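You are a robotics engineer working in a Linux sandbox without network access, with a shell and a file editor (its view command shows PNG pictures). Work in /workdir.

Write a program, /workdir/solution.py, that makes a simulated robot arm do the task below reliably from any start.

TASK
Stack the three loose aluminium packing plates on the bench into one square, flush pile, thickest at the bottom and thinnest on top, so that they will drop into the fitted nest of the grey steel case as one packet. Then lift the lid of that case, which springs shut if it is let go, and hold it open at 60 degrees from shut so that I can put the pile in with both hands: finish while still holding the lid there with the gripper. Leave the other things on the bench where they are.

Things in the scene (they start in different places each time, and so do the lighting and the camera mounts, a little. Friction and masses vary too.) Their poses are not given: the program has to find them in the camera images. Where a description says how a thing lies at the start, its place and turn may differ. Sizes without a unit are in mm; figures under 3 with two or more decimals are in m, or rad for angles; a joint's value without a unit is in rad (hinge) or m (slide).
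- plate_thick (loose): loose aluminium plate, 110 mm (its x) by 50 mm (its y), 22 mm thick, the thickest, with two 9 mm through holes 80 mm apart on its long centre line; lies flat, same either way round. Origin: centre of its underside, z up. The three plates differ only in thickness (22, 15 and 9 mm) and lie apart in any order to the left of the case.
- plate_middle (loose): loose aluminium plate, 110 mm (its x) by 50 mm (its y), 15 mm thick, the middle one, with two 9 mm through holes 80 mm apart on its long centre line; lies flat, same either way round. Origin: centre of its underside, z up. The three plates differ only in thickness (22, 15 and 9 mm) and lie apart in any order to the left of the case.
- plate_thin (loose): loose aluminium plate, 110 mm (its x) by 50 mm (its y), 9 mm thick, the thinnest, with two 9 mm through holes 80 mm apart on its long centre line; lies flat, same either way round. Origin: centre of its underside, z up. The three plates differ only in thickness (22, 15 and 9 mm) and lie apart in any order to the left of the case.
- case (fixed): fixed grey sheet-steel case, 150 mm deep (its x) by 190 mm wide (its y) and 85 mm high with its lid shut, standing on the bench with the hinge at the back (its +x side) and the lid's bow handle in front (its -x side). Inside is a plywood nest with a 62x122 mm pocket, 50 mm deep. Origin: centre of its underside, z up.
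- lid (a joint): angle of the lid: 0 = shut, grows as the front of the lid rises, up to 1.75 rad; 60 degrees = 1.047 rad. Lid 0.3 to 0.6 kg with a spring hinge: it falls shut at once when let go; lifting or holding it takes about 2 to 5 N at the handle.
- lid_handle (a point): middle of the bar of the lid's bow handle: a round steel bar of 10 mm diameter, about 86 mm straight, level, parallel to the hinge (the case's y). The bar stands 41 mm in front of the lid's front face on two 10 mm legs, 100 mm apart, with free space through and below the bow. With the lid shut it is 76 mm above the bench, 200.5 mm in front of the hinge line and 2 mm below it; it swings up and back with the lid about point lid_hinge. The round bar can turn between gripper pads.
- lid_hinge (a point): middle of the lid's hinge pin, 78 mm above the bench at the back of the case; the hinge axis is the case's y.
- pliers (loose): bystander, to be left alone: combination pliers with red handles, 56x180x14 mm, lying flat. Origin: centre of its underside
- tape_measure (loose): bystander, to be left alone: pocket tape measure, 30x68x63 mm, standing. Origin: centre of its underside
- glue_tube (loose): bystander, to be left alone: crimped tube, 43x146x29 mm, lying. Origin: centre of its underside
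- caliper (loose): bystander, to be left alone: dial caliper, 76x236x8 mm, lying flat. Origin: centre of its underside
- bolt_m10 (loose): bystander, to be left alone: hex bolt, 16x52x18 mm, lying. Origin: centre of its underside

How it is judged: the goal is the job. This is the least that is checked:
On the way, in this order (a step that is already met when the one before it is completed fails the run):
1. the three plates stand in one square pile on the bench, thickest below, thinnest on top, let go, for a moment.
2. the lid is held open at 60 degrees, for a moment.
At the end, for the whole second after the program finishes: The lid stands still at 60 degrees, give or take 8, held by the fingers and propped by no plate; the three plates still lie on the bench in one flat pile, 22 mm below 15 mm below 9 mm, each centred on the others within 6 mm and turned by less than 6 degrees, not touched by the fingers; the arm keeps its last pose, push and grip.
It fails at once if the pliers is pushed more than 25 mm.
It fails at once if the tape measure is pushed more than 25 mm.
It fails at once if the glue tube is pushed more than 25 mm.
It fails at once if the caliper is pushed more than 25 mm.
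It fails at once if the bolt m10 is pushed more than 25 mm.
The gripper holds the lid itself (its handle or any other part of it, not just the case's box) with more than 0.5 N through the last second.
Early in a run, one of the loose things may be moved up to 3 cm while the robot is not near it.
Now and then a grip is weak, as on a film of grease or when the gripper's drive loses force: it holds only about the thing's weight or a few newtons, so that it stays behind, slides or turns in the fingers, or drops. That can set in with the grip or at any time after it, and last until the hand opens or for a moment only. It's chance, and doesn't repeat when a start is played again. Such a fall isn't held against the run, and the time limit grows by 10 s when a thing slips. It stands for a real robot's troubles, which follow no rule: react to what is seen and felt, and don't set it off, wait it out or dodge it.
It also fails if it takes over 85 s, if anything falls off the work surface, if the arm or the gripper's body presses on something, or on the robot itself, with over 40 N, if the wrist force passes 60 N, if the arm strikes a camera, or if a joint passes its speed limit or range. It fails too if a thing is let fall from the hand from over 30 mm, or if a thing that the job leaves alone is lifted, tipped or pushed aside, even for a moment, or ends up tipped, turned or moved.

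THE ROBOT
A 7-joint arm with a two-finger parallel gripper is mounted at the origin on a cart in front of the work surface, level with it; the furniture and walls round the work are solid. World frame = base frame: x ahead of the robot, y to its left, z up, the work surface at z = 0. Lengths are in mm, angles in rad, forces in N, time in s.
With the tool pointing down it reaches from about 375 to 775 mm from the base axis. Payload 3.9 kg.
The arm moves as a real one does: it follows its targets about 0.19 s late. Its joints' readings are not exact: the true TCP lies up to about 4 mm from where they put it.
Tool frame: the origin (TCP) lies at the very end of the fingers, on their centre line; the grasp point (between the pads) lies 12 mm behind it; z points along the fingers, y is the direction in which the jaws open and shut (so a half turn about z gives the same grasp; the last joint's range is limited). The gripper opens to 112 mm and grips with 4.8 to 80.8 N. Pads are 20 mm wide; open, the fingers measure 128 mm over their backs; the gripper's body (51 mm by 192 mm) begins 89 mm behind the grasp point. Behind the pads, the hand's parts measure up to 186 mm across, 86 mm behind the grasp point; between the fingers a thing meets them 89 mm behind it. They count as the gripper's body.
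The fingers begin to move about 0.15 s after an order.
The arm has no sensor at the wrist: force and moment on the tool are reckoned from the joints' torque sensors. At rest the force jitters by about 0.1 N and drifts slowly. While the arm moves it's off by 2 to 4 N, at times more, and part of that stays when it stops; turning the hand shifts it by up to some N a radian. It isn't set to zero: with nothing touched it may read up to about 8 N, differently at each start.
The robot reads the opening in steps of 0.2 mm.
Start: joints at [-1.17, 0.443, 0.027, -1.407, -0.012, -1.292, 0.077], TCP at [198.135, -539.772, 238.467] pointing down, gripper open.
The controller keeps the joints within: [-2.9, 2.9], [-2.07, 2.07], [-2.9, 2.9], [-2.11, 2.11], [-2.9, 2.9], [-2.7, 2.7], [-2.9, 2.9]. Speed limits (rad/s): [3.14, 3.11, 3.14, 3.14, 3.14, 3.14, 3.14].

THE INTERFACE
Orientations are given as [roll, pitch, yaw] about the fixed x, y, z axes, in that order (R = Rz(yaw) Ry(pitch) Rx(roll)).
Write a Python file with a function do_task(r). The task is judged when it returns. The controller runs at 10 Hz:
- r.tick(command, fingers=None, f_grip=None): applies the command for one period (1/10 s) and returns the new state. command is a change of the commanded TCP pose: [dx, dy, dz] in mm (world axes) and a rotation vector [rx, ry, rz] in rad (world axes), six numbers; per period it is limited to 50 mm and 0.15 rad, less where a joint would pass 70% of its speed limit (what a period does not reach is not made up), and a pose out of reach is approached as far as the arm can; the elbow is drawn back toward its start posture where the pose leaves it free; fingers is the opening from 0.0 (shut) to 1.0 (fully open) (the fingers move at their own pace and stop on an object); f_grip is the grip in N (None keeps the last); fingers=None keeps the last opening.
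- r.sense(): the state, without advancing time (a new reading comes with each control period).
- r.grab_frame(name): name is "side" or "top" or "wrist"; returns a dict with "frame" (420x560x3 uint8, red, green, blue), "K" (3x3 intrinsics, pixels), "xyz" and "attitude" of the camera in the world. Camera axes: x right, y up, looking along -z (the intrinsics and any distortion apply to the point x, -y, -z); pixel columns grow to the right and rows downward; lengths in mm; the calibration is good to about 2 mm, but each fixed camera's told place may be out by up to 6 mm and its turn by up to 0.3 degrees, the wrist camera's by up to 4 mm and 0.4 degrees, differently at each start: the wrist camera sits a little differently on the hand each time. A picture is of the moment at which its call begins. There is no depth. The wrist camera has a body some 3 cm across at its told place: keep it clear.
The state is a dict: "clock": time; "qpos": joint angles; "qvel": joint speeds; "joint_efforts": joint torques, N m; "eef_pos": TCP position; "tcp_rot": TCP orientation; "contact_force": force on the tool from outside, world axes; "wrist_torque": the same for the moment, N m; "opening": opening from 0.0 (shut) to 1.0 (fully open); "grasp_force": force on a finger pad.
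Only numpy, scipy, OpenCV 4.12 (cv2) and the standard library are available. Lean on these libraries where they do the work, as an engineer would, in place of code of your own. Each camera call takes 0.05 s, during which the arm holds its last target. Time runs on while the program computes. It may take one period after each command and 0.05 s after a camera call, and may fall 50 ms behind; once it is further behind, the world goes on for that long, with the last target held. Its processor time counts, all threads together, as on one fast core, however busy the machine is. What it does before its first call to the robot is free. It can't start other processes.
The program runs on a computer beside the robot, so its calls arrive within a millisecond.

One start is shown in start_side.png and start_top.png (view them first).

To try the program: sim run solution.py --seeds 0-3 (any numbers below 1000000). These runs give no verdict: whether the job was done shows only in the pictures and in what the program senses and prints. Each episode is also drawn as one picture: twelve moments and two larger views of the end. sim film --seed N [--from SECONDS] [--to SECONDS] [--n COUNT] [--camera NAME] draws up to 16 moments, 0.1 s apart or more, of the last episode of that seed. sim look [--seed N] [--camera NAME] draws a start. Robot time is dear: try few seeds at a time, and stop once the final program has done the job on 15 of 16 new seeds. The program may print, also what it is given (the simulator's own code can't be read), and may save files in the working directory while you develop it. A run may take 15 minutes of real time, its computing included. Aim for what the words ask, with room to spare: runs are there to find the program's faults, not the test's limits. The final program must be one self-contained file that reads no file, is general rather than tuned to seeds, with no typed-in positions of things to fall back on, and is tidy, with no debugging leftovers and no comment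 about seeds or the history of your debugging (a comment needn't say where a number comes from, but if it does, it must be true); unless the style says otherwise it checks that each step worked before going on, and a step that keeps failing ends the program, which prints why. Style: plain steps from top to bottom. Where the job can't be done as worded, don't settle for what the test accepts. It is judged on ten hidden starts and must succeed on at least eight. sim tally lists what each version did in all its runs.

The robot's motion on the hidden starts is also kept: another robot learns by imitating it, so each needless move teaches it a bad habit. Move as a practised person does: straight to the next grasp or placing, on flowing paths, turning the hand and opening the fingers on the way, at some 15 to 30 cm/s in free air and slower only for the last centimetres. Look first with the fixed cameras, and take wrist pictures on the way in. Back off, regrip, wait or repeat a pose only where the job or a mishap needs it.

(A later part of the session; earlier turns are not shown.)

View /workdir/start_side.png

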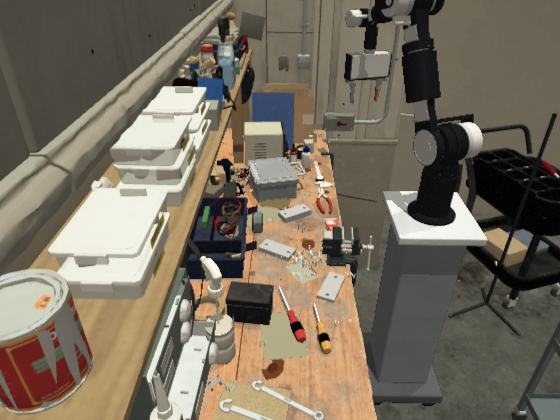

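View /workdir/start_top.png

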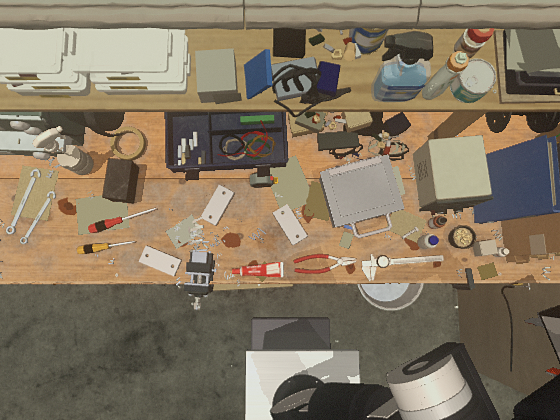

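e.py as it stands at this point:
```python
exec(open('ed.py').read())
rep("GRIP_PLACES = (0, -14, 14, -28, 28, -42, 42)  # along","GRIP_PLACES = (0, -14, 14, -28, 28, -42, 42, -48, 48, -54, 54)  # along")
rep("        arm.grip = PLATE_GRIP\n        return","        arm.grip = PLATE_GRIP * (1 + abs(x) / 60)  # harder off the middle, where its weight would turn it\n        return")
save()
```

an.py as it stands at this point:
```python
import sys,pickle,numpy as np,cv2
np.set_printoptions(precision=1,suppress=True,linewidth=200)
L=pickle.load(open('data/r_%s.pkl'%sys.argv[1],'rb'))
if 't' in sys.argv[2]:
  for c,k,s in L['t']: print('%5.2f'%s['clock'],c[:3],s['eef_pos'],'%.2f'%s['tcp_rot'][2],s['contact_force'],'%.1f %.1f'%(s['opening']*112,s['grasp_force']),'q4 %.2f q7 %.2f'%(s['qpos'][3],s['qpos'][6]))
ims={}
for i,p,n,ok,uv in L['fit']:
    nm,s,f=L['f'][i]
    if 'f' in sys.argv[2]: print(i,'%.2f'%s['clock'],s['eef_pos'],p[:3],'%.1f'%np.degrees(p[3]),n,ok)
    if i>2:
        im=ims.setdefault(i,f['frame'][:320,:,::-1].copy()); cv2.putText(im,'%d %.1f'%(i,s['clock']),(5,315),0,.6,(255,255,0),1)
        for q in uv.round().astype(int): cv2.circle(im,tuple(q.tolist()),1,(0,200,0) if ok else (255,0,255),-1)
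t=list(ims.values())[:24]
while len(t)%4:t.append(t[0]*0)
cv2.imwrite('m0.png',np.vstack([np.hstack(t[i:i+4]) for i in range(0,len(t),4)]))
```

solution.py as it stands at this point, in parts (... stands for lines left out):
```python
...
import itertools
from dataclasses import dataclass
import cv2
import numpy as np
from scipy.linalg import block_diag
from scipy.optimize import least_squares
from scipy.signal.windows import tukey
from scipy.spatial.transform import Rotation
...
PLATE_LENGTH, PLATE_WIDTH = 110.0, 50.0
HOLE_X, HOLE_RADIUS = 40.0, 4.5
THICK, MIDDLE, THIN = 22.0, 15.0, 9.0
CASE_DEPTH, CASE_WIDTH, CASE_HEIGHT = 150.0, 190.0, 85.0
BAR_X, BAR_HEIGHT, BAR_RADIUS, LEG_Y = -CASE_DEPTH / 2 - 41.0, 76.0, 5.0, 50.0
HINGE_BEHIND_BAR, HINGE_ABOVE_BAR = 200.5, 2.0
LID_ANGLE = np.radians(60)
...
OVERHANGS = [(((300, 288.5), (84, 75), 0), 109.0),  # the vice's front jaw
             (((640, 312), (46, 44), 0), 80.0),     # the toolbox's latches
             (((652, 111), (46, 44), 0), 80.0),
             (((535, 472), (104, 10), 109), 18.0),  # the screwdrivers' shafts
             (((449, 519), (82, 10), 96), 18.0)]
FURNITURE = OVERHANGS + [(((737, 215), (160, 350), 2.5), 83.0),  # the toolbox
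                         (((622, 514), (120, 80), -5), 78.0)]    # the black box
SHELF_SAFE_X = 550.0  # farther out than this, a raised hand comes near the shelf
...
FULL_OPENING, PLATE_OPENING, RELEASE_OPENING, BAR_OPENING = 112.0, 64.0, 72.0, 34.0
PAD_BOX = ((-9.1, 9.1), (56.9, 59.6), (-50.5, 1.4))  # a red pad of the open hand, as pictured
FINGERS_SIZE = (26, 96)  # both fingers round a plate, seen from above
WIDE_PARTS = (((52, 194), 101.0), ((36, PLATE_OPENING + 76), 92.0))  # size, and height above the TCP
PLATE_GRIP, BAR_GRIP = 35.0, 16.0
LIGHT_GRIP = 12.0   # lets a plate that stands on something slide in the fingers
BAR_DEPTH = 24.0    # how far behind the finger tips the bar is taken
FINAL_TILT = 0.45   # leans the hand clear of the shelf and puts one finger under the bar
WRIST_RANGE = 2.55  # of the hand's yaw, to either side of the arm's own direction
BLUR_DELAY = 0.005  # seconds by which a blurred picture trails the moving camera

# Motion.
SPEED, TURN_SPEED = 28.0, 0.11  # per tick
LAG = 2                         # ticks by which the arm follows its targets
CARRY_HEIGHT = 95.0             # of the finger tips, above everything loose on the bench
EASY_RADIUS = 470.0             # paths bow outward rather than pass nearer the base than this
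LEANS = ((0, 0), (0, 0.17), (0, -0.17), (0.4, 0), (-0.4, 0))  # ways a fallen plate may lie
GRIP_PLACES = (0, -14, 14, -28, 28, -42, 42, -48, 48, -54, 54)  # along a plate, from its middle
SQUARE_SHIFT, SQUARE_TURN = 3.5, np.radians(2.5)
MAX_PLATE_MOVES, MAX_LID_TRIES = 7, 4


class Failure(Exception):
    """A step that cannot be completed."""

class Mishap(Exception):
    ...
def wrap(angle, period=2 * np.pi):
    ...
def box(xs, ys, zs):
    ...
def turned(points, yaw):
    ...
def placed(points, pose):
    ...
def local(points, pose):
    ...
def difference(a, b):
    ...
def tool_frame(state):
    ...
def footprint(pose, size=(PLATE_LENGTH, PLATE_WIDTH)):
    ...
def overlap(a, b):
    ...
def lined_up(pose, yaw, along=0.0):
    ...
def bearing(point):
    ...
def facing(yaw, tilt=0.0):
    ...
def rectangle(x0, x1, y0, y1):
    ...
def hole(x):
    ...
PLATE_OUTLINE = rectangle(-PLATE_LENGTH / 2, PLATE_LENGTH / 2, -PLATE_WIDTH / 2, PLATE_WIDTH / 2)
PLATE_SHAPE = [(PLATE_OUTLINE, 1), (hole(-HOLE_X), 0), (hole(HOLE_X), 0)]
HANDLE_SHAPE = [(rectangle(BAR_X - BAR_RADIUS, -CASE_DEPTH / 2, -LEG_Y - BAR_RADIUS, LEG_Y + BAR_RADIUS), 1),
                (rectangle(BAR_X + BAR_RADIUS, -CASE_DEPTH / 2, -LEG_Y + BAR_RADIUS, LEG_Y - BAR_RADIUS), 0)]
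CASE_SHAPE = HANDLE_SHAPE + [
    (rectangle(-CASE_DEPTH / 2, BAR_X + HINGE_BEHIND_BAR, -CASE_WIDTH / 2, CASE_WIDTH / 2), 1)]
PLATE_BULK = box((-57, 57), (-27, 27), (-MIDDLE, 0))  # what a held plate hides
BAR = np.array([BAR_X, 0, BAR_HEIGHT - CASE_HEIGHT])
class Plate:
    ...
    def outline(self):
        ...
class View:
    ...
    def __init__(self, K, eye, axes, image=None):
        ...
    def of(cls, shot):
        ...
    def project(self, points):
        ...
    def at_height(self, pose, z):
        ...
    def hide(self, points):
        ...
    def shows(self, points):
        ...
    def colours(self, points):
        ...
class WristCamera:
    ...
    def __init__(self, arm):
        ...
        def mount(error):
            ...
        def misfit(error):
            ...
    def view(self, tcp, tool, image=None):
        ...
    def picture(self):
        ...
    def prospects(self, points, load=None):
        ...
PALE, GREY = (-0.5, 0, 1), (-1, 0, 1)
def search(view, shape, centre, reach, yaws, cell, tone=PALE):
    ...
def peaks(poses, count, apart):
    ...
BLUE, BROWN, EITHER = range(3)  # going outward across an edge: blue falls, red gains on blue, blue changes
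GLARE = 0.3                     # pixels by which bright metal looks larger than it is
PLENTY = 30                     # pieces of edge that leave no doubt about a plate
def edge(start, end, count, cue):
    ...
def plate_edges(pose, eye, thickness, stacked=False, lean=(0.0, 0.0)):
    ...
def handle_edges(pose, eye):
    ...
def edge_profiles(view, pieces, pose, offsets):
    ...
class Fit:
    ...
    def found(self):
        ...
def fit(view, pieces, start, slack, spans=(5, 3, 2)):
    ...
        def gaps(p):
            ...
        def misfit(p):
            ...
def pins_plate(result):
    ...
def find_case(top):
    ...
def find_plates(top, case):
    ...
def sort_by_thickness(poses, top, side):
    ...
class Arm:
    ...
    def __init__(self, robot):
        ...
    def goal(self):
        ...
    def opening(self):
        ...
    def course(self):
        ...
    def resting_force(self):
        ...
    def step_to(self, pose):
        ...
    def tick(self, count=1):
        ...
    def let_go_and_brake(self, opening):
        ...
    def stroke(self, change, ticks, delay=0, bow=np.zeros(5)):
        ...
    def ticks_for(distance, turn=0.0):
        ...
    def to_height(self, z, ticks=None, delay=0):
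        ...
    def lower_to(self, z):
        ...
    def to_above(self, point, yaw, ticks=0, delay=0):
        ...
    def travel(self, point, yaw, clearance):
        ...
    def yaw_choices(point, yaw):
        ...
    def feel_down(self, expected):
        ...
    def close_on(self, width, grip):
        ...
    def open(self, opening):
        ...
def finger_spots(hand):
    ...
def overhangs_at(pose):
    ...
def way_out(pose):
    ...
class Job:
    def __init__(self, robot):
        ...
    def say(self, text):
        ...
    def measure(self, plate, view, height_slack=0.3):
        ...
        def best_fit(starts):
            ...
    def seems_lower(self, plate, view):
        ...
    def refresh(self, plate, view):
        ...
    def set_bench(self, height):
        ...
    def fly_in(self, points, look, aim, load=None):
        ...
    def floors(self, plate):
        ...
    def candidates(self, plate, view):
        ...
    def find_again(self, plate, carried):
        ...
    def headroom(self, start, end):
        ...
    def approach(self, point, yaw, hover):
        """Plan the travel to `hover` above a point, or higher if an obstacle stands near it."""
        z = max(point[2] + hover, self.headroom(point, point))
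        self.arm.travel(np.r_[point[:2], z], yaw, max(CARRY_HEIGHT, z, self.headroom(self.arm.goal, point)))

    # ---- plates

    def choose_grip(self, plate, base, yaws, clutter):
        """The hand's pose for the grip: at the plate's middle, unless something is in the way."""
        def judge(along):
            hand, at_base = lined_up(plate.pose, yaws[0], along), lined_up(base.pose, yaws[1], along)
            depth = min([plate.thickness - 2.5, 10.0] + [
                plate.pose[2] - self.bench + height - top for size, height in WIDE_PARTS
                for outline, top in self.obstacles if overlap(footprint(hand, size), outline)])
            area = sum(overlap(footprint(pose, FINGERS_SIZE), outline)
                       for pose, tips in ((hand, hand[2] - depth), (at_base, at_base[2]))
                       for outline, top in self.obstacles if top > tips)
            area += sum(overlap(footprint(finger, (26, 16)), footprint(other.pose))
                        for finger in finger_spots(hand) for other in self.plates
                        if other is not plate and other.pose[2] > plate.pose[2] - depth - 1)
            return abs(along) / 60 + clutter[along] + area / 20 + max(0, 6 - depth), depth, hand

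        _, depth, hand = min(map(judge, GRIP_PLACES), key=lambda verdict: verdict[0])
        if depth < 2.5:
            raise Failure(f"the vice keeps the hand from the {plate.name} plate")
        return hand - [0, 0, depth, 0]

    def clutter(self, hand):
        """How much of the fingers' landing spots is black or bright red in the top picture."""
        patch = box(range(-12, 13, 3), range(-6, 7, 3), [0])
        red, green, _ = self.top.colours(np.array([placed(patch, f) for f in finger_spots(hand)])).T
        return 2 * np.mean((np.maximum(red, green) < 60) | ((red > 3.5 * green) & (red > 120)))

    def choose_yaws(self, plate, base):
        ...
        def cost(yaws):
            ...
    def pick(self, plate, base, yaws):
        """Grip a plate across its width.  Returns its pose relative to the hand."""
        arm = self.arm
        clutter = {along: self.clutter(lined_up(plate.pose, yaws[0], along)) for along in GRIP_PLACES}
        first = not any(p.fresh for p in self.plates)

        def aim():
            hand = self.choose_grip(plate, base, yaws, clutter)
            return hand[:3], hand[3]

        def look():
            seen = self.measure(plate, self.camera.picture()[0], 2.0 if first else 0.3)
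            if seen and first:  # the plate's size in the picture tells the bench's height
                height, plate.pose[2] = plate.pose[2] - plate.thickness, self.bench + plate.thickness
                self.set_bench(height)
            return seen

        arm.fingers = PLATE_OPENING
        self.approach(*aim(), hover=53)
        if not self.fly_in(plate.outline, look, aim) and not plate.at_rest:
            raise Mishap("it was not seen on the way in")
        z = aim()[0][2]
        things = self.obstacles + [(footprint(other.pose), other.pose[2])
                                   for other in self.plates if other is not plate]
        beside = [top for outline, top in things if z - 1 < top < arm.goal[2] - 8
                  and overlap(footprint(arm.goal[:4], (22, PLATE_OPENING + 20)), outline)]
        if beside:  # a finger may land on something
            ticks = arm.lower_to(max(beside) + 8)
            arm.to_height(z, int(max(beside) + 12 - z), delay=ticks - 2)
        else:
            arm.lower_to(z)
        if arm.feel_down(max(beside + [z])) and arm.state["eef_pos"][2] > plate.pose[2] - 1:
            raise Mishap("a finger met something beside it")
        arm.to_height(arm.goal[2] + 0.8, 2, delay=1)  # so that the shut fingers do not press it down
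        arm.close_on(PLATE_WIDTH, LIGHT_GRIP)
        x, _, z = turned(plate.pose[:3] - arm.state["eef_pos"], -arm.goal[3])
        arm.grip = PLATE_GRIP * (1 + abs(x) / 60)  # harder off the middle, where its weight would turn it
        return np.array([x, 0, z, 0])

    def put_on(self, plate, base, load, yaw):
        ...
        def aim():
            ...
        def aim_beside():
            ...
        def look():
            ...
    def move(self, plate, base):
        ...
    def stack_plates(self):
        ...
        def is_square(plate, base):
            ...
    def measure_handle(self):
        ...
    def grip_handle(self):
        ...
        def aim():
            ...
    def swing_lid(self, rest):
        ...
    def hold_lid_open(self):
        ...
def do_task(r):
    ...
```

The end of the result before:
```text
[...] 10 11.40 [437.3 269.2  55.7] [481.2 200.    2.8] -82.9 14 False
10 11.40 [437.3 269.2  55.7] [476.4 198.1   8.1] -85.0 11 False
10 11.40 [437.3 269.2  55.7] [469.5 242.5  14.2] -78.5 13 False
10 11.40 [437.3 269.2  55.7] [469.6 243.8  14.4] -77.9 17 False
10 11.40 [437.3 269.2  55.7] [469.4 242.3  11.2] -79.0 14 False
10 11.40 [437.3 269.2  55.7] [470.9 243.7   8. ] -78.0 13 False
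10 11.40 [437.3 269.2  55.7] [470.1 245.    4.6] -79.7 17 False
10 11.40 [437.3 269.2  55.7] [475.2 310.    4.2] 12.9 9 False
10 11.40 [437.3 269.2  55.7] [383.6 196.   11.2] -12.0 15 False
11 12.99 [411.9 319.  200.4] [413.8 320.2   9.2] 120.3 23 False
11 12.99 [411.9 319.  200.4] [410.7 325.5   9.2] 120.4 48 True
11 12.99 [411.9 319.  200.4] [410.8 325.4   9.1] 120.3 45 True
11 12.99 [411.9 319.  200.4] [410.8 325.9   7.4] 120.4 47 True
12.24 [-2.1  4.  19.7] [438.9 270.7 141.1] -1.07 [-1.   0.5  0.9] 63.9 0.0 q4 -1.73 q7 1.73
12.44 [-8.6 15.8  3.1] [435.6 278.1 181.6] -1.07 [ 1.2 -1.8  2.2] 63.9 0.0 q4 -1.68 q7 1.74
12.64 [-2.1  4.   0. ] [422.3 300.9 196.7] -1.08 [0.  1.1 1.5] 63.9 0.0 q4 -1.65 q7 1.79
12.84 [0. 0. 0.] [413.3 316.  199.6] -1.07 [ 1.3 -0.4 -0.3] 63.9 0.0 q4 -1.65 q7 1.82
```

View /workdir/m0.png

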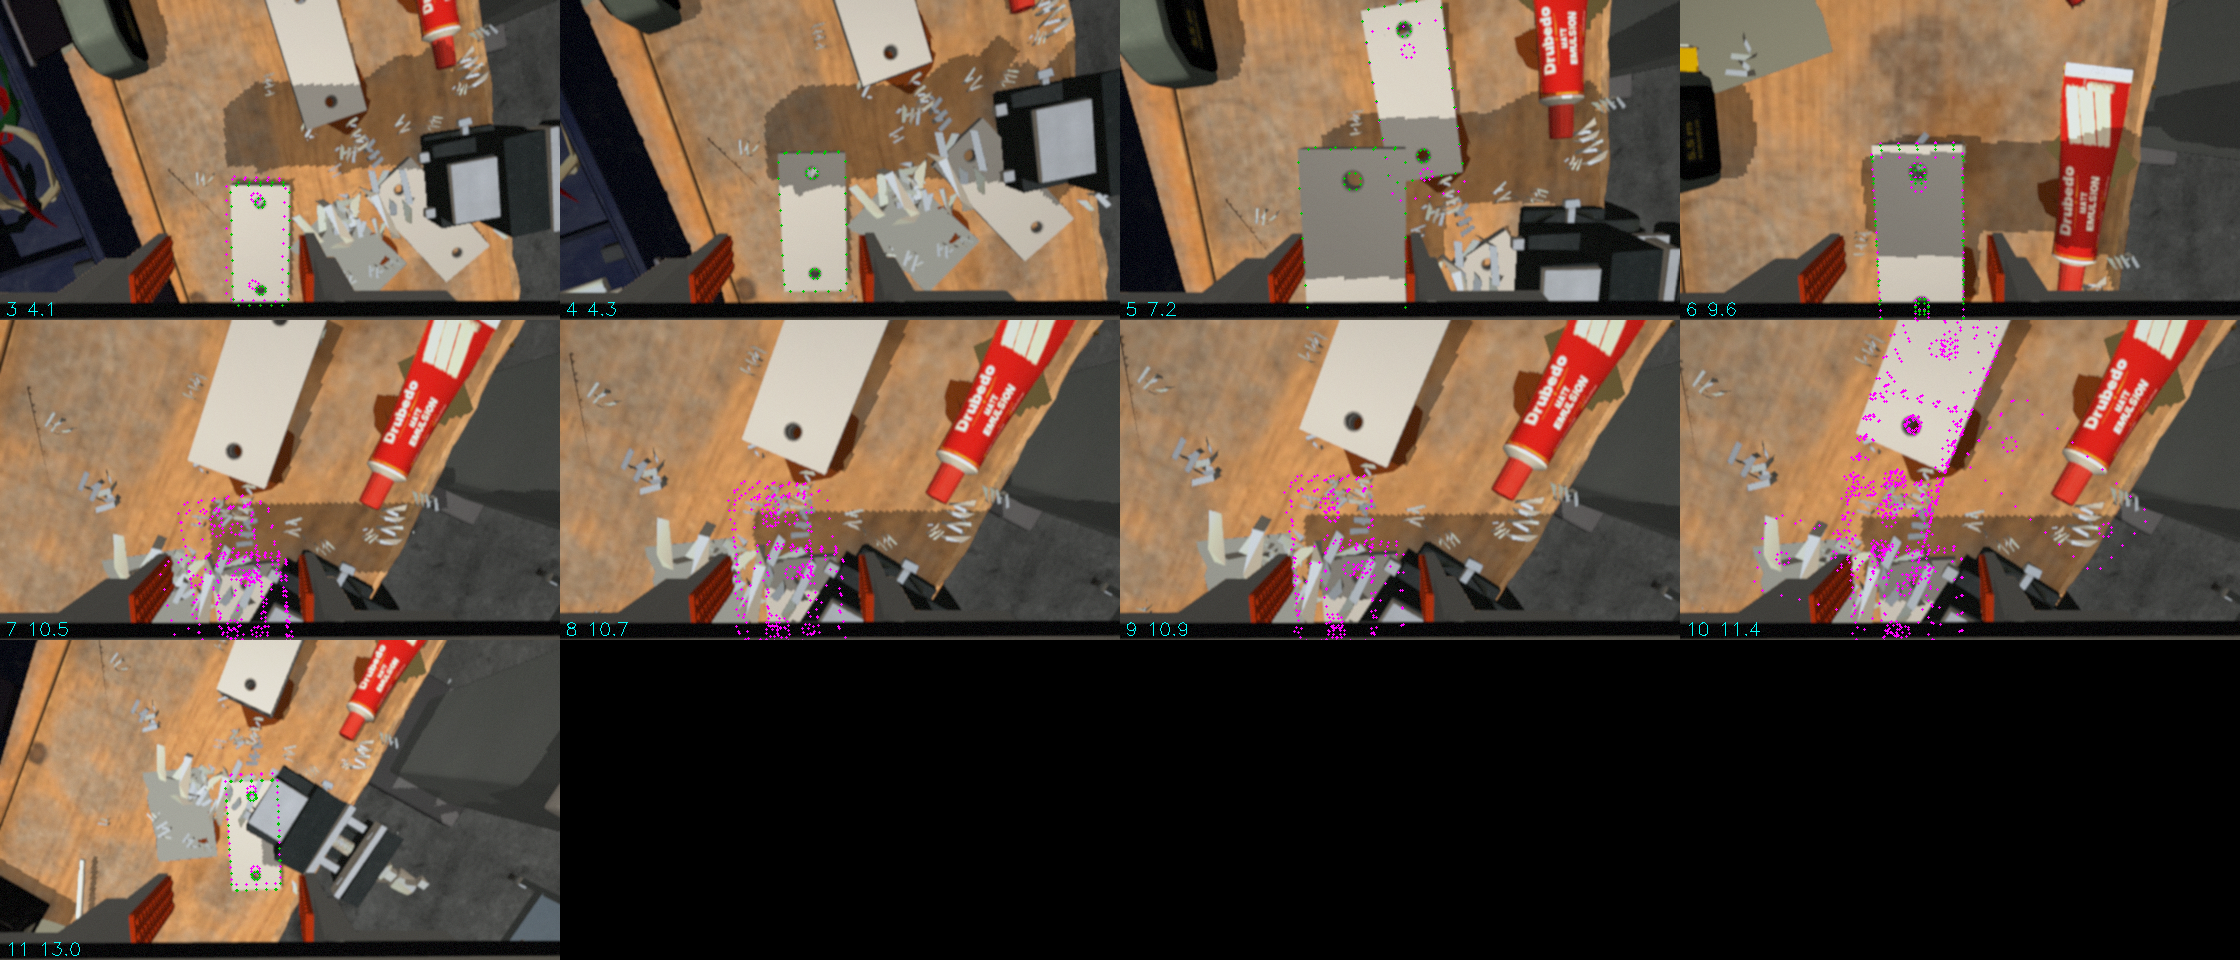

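```bash
cd /workdir && cat > e.py <<'E'
exec(open('ed.py').read())
rep("GRIP_PLACES = (0, -14, 14, -28, 28, -42, 42, -48, 48, -54, 54)  # along a plate, from its middle\n",
"GRIP_PLACES = (0, -14, 14, -28, 28, -42, 42)  # along a plate, from its middle\nGRIP_TILT = 0.07  # lifts one end of the hand's body over an obstacle\n")
between('    def choose_grip(','    def clutter(','''    def lowest_tips(self, hand, tilt):
        """The lowest height of the finger tips at which the hand's wide parts clear the obstacles."""
        lowest = 0.0
        for (size, height), (outline, top) in itertools.product(WIDE_PARTS, self.obstacles):
            area, shared = cv2.intersectConvexConvex(cv2.boxPoints(footprint(hand, size)), cv2.boxPoints(outline))
            if area:
                across = local(np.pad(shared[:, 0], ((0, 0), (0, 1))), hand)[:, 1]
                lowest = max(lowest, top - height - (tilt * across).min())
        return self.bench + lowest

    def choose_grip(self, plate, base, yaws, clutter):
        """The hand's pose for the grip: upright at the plate's middle, unless something is in the way."""
        def judge(along, tilt):
            hand, at_base = lined_up(plate.pose, yaws[0], along), lined_up(base.pose, yaws[1], along)
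            depth = min(10.0, plate.thickness - 2.5 - 15 * abs(tilt), hand[2] - self.lowest_tips(hand, tilt))
            area = sum(overlap(footprint(pose, FINGERS_SIZE), outline)
                       for pose, tips in ((hand, hand[2] - depth), (at_base, at_base[2]))
                       for outline, top in self.obstacles if top > tips)
            area += sum(overlap(footprint(finger, (26, 16)), footprint(other.pose))
                        for finger in finger_spots(hand) for other in self.plates
                        if other is not plate and other.pose[2] > plate.pose[2] - depth - 1)
            cost = abs(along) / 60 + clutter[along] + area / 20 + max(0, 6 - depth)
            return cost, depth, np.r_[hand - [0, 0, depth, 0], tilt]

        for tilts in ((0.0,), (-GRIP_TILT, GRIP_TILT)):
            _, depth, hand = min(itertools.starmap(judge, itertools.product(GRIP_PLACES, tilts)), key=lambda v: v[0])
            if depth >= 3:
                return hand
        raise Failure(f"the furniture keeps the hand from the {plate.name} plate")

''')
rep('''        z = aim()[0][2]
''','''        _, _, z, _, tilt = self.choose_grip(plate, base, yaws, clutter)
        arm.stroke([0, 0, 0, 0, tilt], 4)
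''')
save()
E
python e.py;  awk 'length>120{print FNR": "length}' solution.py; cat solution.py hook.py > dev.py; sim run dev.py --seeds 107 | grep -v drawn;  python an.py 70940 t | sed -n 98,170p
```

View /workdir/m0.png

```text
seed 107: ran (26.24 s, 0.44 s of it while the program computed)
  peaks (forces smoothed over 0.04 s; joint_speed as a share of its limit): {'wrist_N': 21.22, 'joint_speed': 0.25}
  printed:
      9.6 s: middle plate lies 1.0 mm and 0.3 degrees off the thick one
     11.0 s: thin plate: it was not seen on the way in
     12.8 s: thin plate lies 173.8 mm and 25.5 degrees off the middle one
     18.7 s: thin plate lies 0.3 mm and 0.5 degrees off the middle one
     24.8 s: the pile is made and the lid is held open
    data/r_70940.pkl
1 run
10.32 [ -9.7  22.9 -10.5] [445.3 245.1 119.6] -1.28 [-1.3 -0.2  0.5] 63.9 0.0 q4 -1.79 q7 1.88
10.42 [ -7.5  17.7 -13.6] [437.1 269.1 116.2] -1.21 [-1.1  0.3  1.9] 63.9 0.0 q4 -1.79 q7 1.88
10.52 [ -4.1   9.8 -13.6] [428.3 290.3 106.4] -1.16 [-0.6  1.   1.3] 63.9 0.0 q4 -1.79 q7 1.87
10.67 [ -1.2   2.8 -10.5] [418.  309.7  86.3] -1.10 [ 1.7  1.5 -0.2] 63.9 0.0 q4 -1.80 q7 1.87
10.82 [ 0.   0.  -5.8] [413.7 316.1  71.1] -1.08 [-0.7  1.1  1.8] 63.9 0.0 q4 -1.81 q7 1.87
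10.97 [ 0.   0.  -1.6] [411.7 319.5  62.3] -1.07 [-0.4  0.6  0.3] 63.9 0.0 q4 -1.81 q7 1.87
11.12 [0. 0. 0.] [412.6 318.4  58.8] -1.07 [0.6 1.  0.5] 63.9 0.0 q4 -1.82 q7 1.86
11.22 [0. 0. 0.] [413.2 317.5  58. ] -1.07 [0.6 1.6 0.1] 63.9 0.0 q4 -1.82 q7 1.86
11.32 [0. 0. 0.] [412.8 317.2  57.5] -1.07 [ 0.7  0.8 -0.9] 63.9 0.0 q4 -1.82 q7 1.86
11.42 [0. 0. 0.] [412.1 316.9  57.1] -1.07 [ 1.1  0.7 -0.6] 63.9 0.0 q4 -1.82 q7 1.86
11.72 [0. 0. 3.] [411.2 316.5  56.5] -1.07 [0.7 0.3 1.2] 63.9 0.0 q4 -1.81 q7 1.85
11.82 [ 0.   0.  10.8] [412.4 317.7  57.5] -1.07 [0.9 0.6 0.7] 63.9 0.0 q4 -1.81 q7 1.85
11.92 [ 0.   0.  19.5] [411.7 317.1  60.5] -1.07 [ 0.1 -0.2 -1.1] 63.9 0.0 q4 -1.81 q7 1.85
12.02 [ 0.   0.  25.3] [411.5 316.8  73. ] -1.07 [-1.4  1.9  0. ] 63.9 0.0 q4 -1.79 q7 1.84
12.12 [ 0.   0.  26.1] [412.2 317.3  93. ] -1.07 [-0.8 -0.  -0.2] 63.9 0.0 q4 -1.77 q7 1.84
12.22 [ 0.   0.  25.3] [412.7 317.8 116.6] -1.07 [-1.4  1.8 -1.6] 63.9 0.0 q4 -1.75 q7 1.84
12.32 [ 0.   0.  19.5] [413.1 318.1 141.5] -1.07 [-0.1  0.6  0.7] 63.9 0.0 q4 -1.72 q7 1.83
12.42 [-0.   0.  10.8] [413.4 318.4 164.4] -1.07 [-0.7 -0.8  1.8] 63.9 0.0 q4 -1.69 q7 1.83
12.52 [0. 0. 3.] [413.6 318.5 181.6] -1.07 [ 0.3 -0.1  1.1] 63.9 0.0 q4 -1.67 q7 1.83
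12.62 [0. 0. 0.] [413.3 318.3 191.9] -1.07 [-0.4  1.3  2. ] 63.9 0.0 q4 -1.65 q7 1.83
12.72 [0. 0. 0.] [412.9 318.  196.6] -1.07 [ 0.2 -0.1  1.3] 63.9 0.0 q4 -1.65 q7 1.82
12.82 [0. 0. 0.] [412.6 317.7 198.5] -1.07 [ 0.6 -0.8  0.6] 63.9 0.0 q4 -1.64 q7 1.82
12.97 [ 3.1 -4.2 -2. ] [412.6 317.6 199.6] -1.07 [0.9 0.  0.2] 63.9 0.0 q4 -1.64 q7 1.82
13.12 [ 6.2 -8.3 -7. ] [413.3 316.2 199.7] -1.06 [0.2 0.7 1.1] 63.9 0.0 q4 -1.64 q7 1.81
13.22 [  3.1  -4.2 -12.6] [417.2 314.4 199.5] -1.05 [0.1 2.9 1.5] 63.9 0.0 q4 -1.64 q7 1.79
13.32 [ -0.    0.  -16.4] [422.4 309.  193. ] -1.04 [0.3 1.2 2.6] 63.9 0.0 q4 -1.65 q7 1.76
13.42 [ -0.    0.  -16.9] [424.7 304.5 178.8] -1.04 [-0.3 -0.   2.5] 63.9 0.0 q4 -1.67 q7 1.75
13.52 [ -0.    0.  -16.9] [425.5 303.  162.8] -1.04 [-0.2  0.4  1.9] 63.9 0.0 q4 -1.69 q7 1.75
13.67 [ -0.    0.  -16.9] [426.2 301.1 140.2] -1.04 [-0.3 -1.   1.1] 63.9 0.0 q4 -1.72 q7 1.74
13.77 [ -0.    0.1 -16.9] [427.2 300.6 127.3] -1.04 [1.2 0.4 2.2] 63.9 0.0 q4 -1.73 q7 1.74
13.87 [ -0.    0.1 -16.4] [428.1 299.8 112.2] -1.05 [1.4 0.4 1.6] 63.9 0.0 q4 -1.75 q7 1.74
13.97 [ -0.    0.  -13.8] [428.2 299.4  96.2] -1.05 [ 0.7  0.9 -0.1] 63.9 0.0 q4 -1.76 q7 1.74
14.07 [  0.    0.  -10.9] [427.9 299.4  80.9] -1.05 [ 1.  -0.2  0.9] 63.9 0.0 q4 -1.77 q7 1.74
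14.17 [ 0.   0.  -9.2] [425.6 298.2  66.2] -1.04 [-0.5  2.8  0.8] 63.9 0.0 q4 -1.77 q7 1.74
14.27 [ 0.   0.  -9.4] [425.1 298.3  53.6] -1.04 [-1.1 -0.   1.9] 63.9 0.0 q4 -1.76 q7 1.74
14.37 [ 0.   0.  -9.6] [425.  300.9  43.5] -1.04 [0.4 0.4 0.7] 63.9 0.0 q4 -1.75 q7 1.73
14.47 [ 0.   0.  -9.4] [422.9 300.9  34. ] -1.04 [-0.4  0.6  0.3] 63.9 0.0 q4 -1.75 q7 1.73
14.57 [ 0.   0.  -7.2] [424.1 301.7  25.1] -1.04 [0.1 2.3 0.8] 63.9 0.0 q4 -1.75 q7 1.73
14.67 [ 0.  0. -4.] [425.8 303.2  17.4] -1.04 [1.1 1.8 0.8] 63.9 0.0 q4 -1.75 q7 1.73
14.77 [ 0.   0.  -1.1] [426.  303.6  11.1] -1.04 [1.6 2.5 0.7] 63.9 0.0 q4 -1.75 q7 1.73
14.87 [0. 0. 0.] [425.  303.3   7. ] -1.04 [0.7 2.9 0.6] 63.9 0.0 q4 -1.75 q7 1.73
14.97 [0.  0.  0.4] [424.6 303.2   5.2] -1.04 [-0.4  2.8  1.1] 61.3 0.0 q4 -1.75 q7 1.73
15.07 [0.  0.  0.4] [424.8 302.8   4.9] -1.04 [-0.2  2.4  1. ] 50.4 0.2 q4 -1.75 q7 1.73
15.17 [0. 0. 0.] [425.4 301.5   5. ] -1.04 [0.3 2.5 0.5] 49.7 12.0 q4 -1.75 q7 1.73
15.27 [0. 0. 0.] [425.8 300.6   5.1] -1.04 [ 0.2  2.1 -0.1] 49.7 12.0 q4 -1.75 q7 1.73
15.37 [0.  0.  3.3] [426.1 300.    5.2] -1.04 [ 0.4  2.  -0.5] 49.0 52.2 q4 -1.75 q7 1.72
15.47 [ 0.   0.  11.3] [425.7 300.2   5.2] -1.04 [ 0.7  2.1 -1.3] 49.0 52.2 q4 -1.75 q7 1.72
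15.57 [ 0.   0.  19.3] [422.  298.3   7.6] -1.04 [-0.6  1.  -2.7] 49.0 52.2 q4 -1.75 q7 1.72
15.67 [ 0.   0.  22.6] [421.5 298.3  20.3] -1.04 [ 0.3  0.5 -1.5] 49.0 52.2 q4 -1.75 q7 1.72
15.77 [ 1.  -3.  19.3] [422.8 299.4  39.7] -1.04 [ 0.2  2.3 -0.1] 49.0 52.2 q4 -1.73 q7 1.72
15.87 [  3.5 -10.6  11.3] [423.6 299.   59.6] -1.04 [0.8 2.4 0.3] 49.0 52.2 q4 -1.72 q7 1.72
15.97 [  6.3 -19.2   3.3] [424.5 296.   76.1] -1.05 [-0.7  2.6  1.5] 49.0 52.2 q4 -1.71 q7 1.72
16.07 [  8.1 -24.8   0. ] [430.5 285.8  87.9] -1.08 [0.8 2.9 0.4] 49.0 52.2 q4 -1.71 q7 1.72
16.17 [  8.4 -25.6   0. ] [437.6 265.2  93.8] -1.14 [-0.3  1.5  0.3] 49.0 52.2 q4 -1.72 q7 1.73
16.27 [  8.4 -25.6   0. ] [445.3 239.9  95. ] -1.20 [ 1.2 -0.   0.5] 49.0 52.2 q4 -1.74 q7 1.73
16.47 [  8.1 -24.5  -1.7] [458.6 198.4  95.7] -1.31 [-0.5  1.2 -1.5] 49.0 52.2 q4 -1.77 q7 1.74
16.57 [  6.3 -18.5  -5.4] [463.5 185.2  94.7] -1.35 [ 0.2  2.8 -0. ] 49.0 52.2 q4 -1.78 q7 1.75
16.67 [ 3.5 -9.8 -8.3] [470.  166.9  92.6] -1.40 [-1.2 -0.5  0.1] 49.0 52.2 q4 -1.79 q7 1.75
16.77 [ 1.  -2.7 -9.3] [476.2 151.6  89.6] -1.44 [ 0.2 -0.4 -0.8] 49.0 52.2 q4 -1.80 q7 1.76
16.87 [ 0.   0.  -8.3] [479.1 142.8  81.8] -1.47 [ 0.7  0.7 -0.3] 49.0 52.2 q4 -1.81 q7 1.76
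16.97 [ 0.   0.  -6.3] [479.7 138.4  72. ] -1.48 [0.4 2.  0.6] 49.0 52.2 q4 -1.81 q7 1.76
17.07 [ 0.   0.  -4.7] [479.9 135.5  63.6] -1.49 [-0.   0.5  1.1] 49.0 52.2 q4 -1.82 q7 1.76
17.17 [ 0.   0.  -3.4] [479.8 135.1  57.1] -1.49 [-0.   1.  -0.3] 49.0 52.2 q4 -1.83 q7 1.76
17.27 [ 0.   0.  -1.7] [479.6 136.2  52.1] -1.49 [-1.8  1.1 -1.8] 49.0 52.2 q4 -1.83 q7 1.76
17.37 [ 0.  0. -1.] [479.4 136.9  48.9] -1.49 [-1.8  0.6 -1. ] 49.0 52.2 q4 -1.83 q7 1.76
17.47 [ 0.   0.  -1.1] [479.3 137.2  47. ] -1.49 [-0.8  0.4  0.7] 49.0 52.2 q4 -1.84 q7 1.76
17.57 [ 0.   0.  -1.1] [479.3 137.6  45.6] -1.49 [0.1 0.4 0.4] 49.0 52.2 q4 -1.84 q7 1.76
17.67 [ 0.   0.  -1.1] [479.2 137.9  44.5] -1.49 [-0.6  0.2  0.3] 49.7 12.0 q4 -1.84 q7 1.76
17.77 [ 0.   0.  -1.1] [479.3 137.6  43.4] -1.49 [-1.1  0.   0.8] 49.7 12.0 q4 -1.84 q7 1.76
17.87 [ 0.   0.  -1.1] [479.4 137.5  42.7] -1.49 [-3.3  0.5 11.7] 49.7 12.0 q4 -1.84 q7 1.76
17.97 [0.  0.  3.3] [479.5 137.5  42.4] -1.49 [-3.5  0.4 12.2] 49.7 12.0 q4 -1.84 q7 1.77
18.07 [0. 0. 0.] [479.6 137.5  42.1] -1.49 [-1.2 -0.3  0.9] 52.6 0.0 q4 -1.84 q7 1.77
18.17 [0. 0. 0.] [479.5 137.2  42. ] -1.49 [-1.5 -0.5  0.1] 63.2 0.0 q4 -1.84 q7 1.77
```

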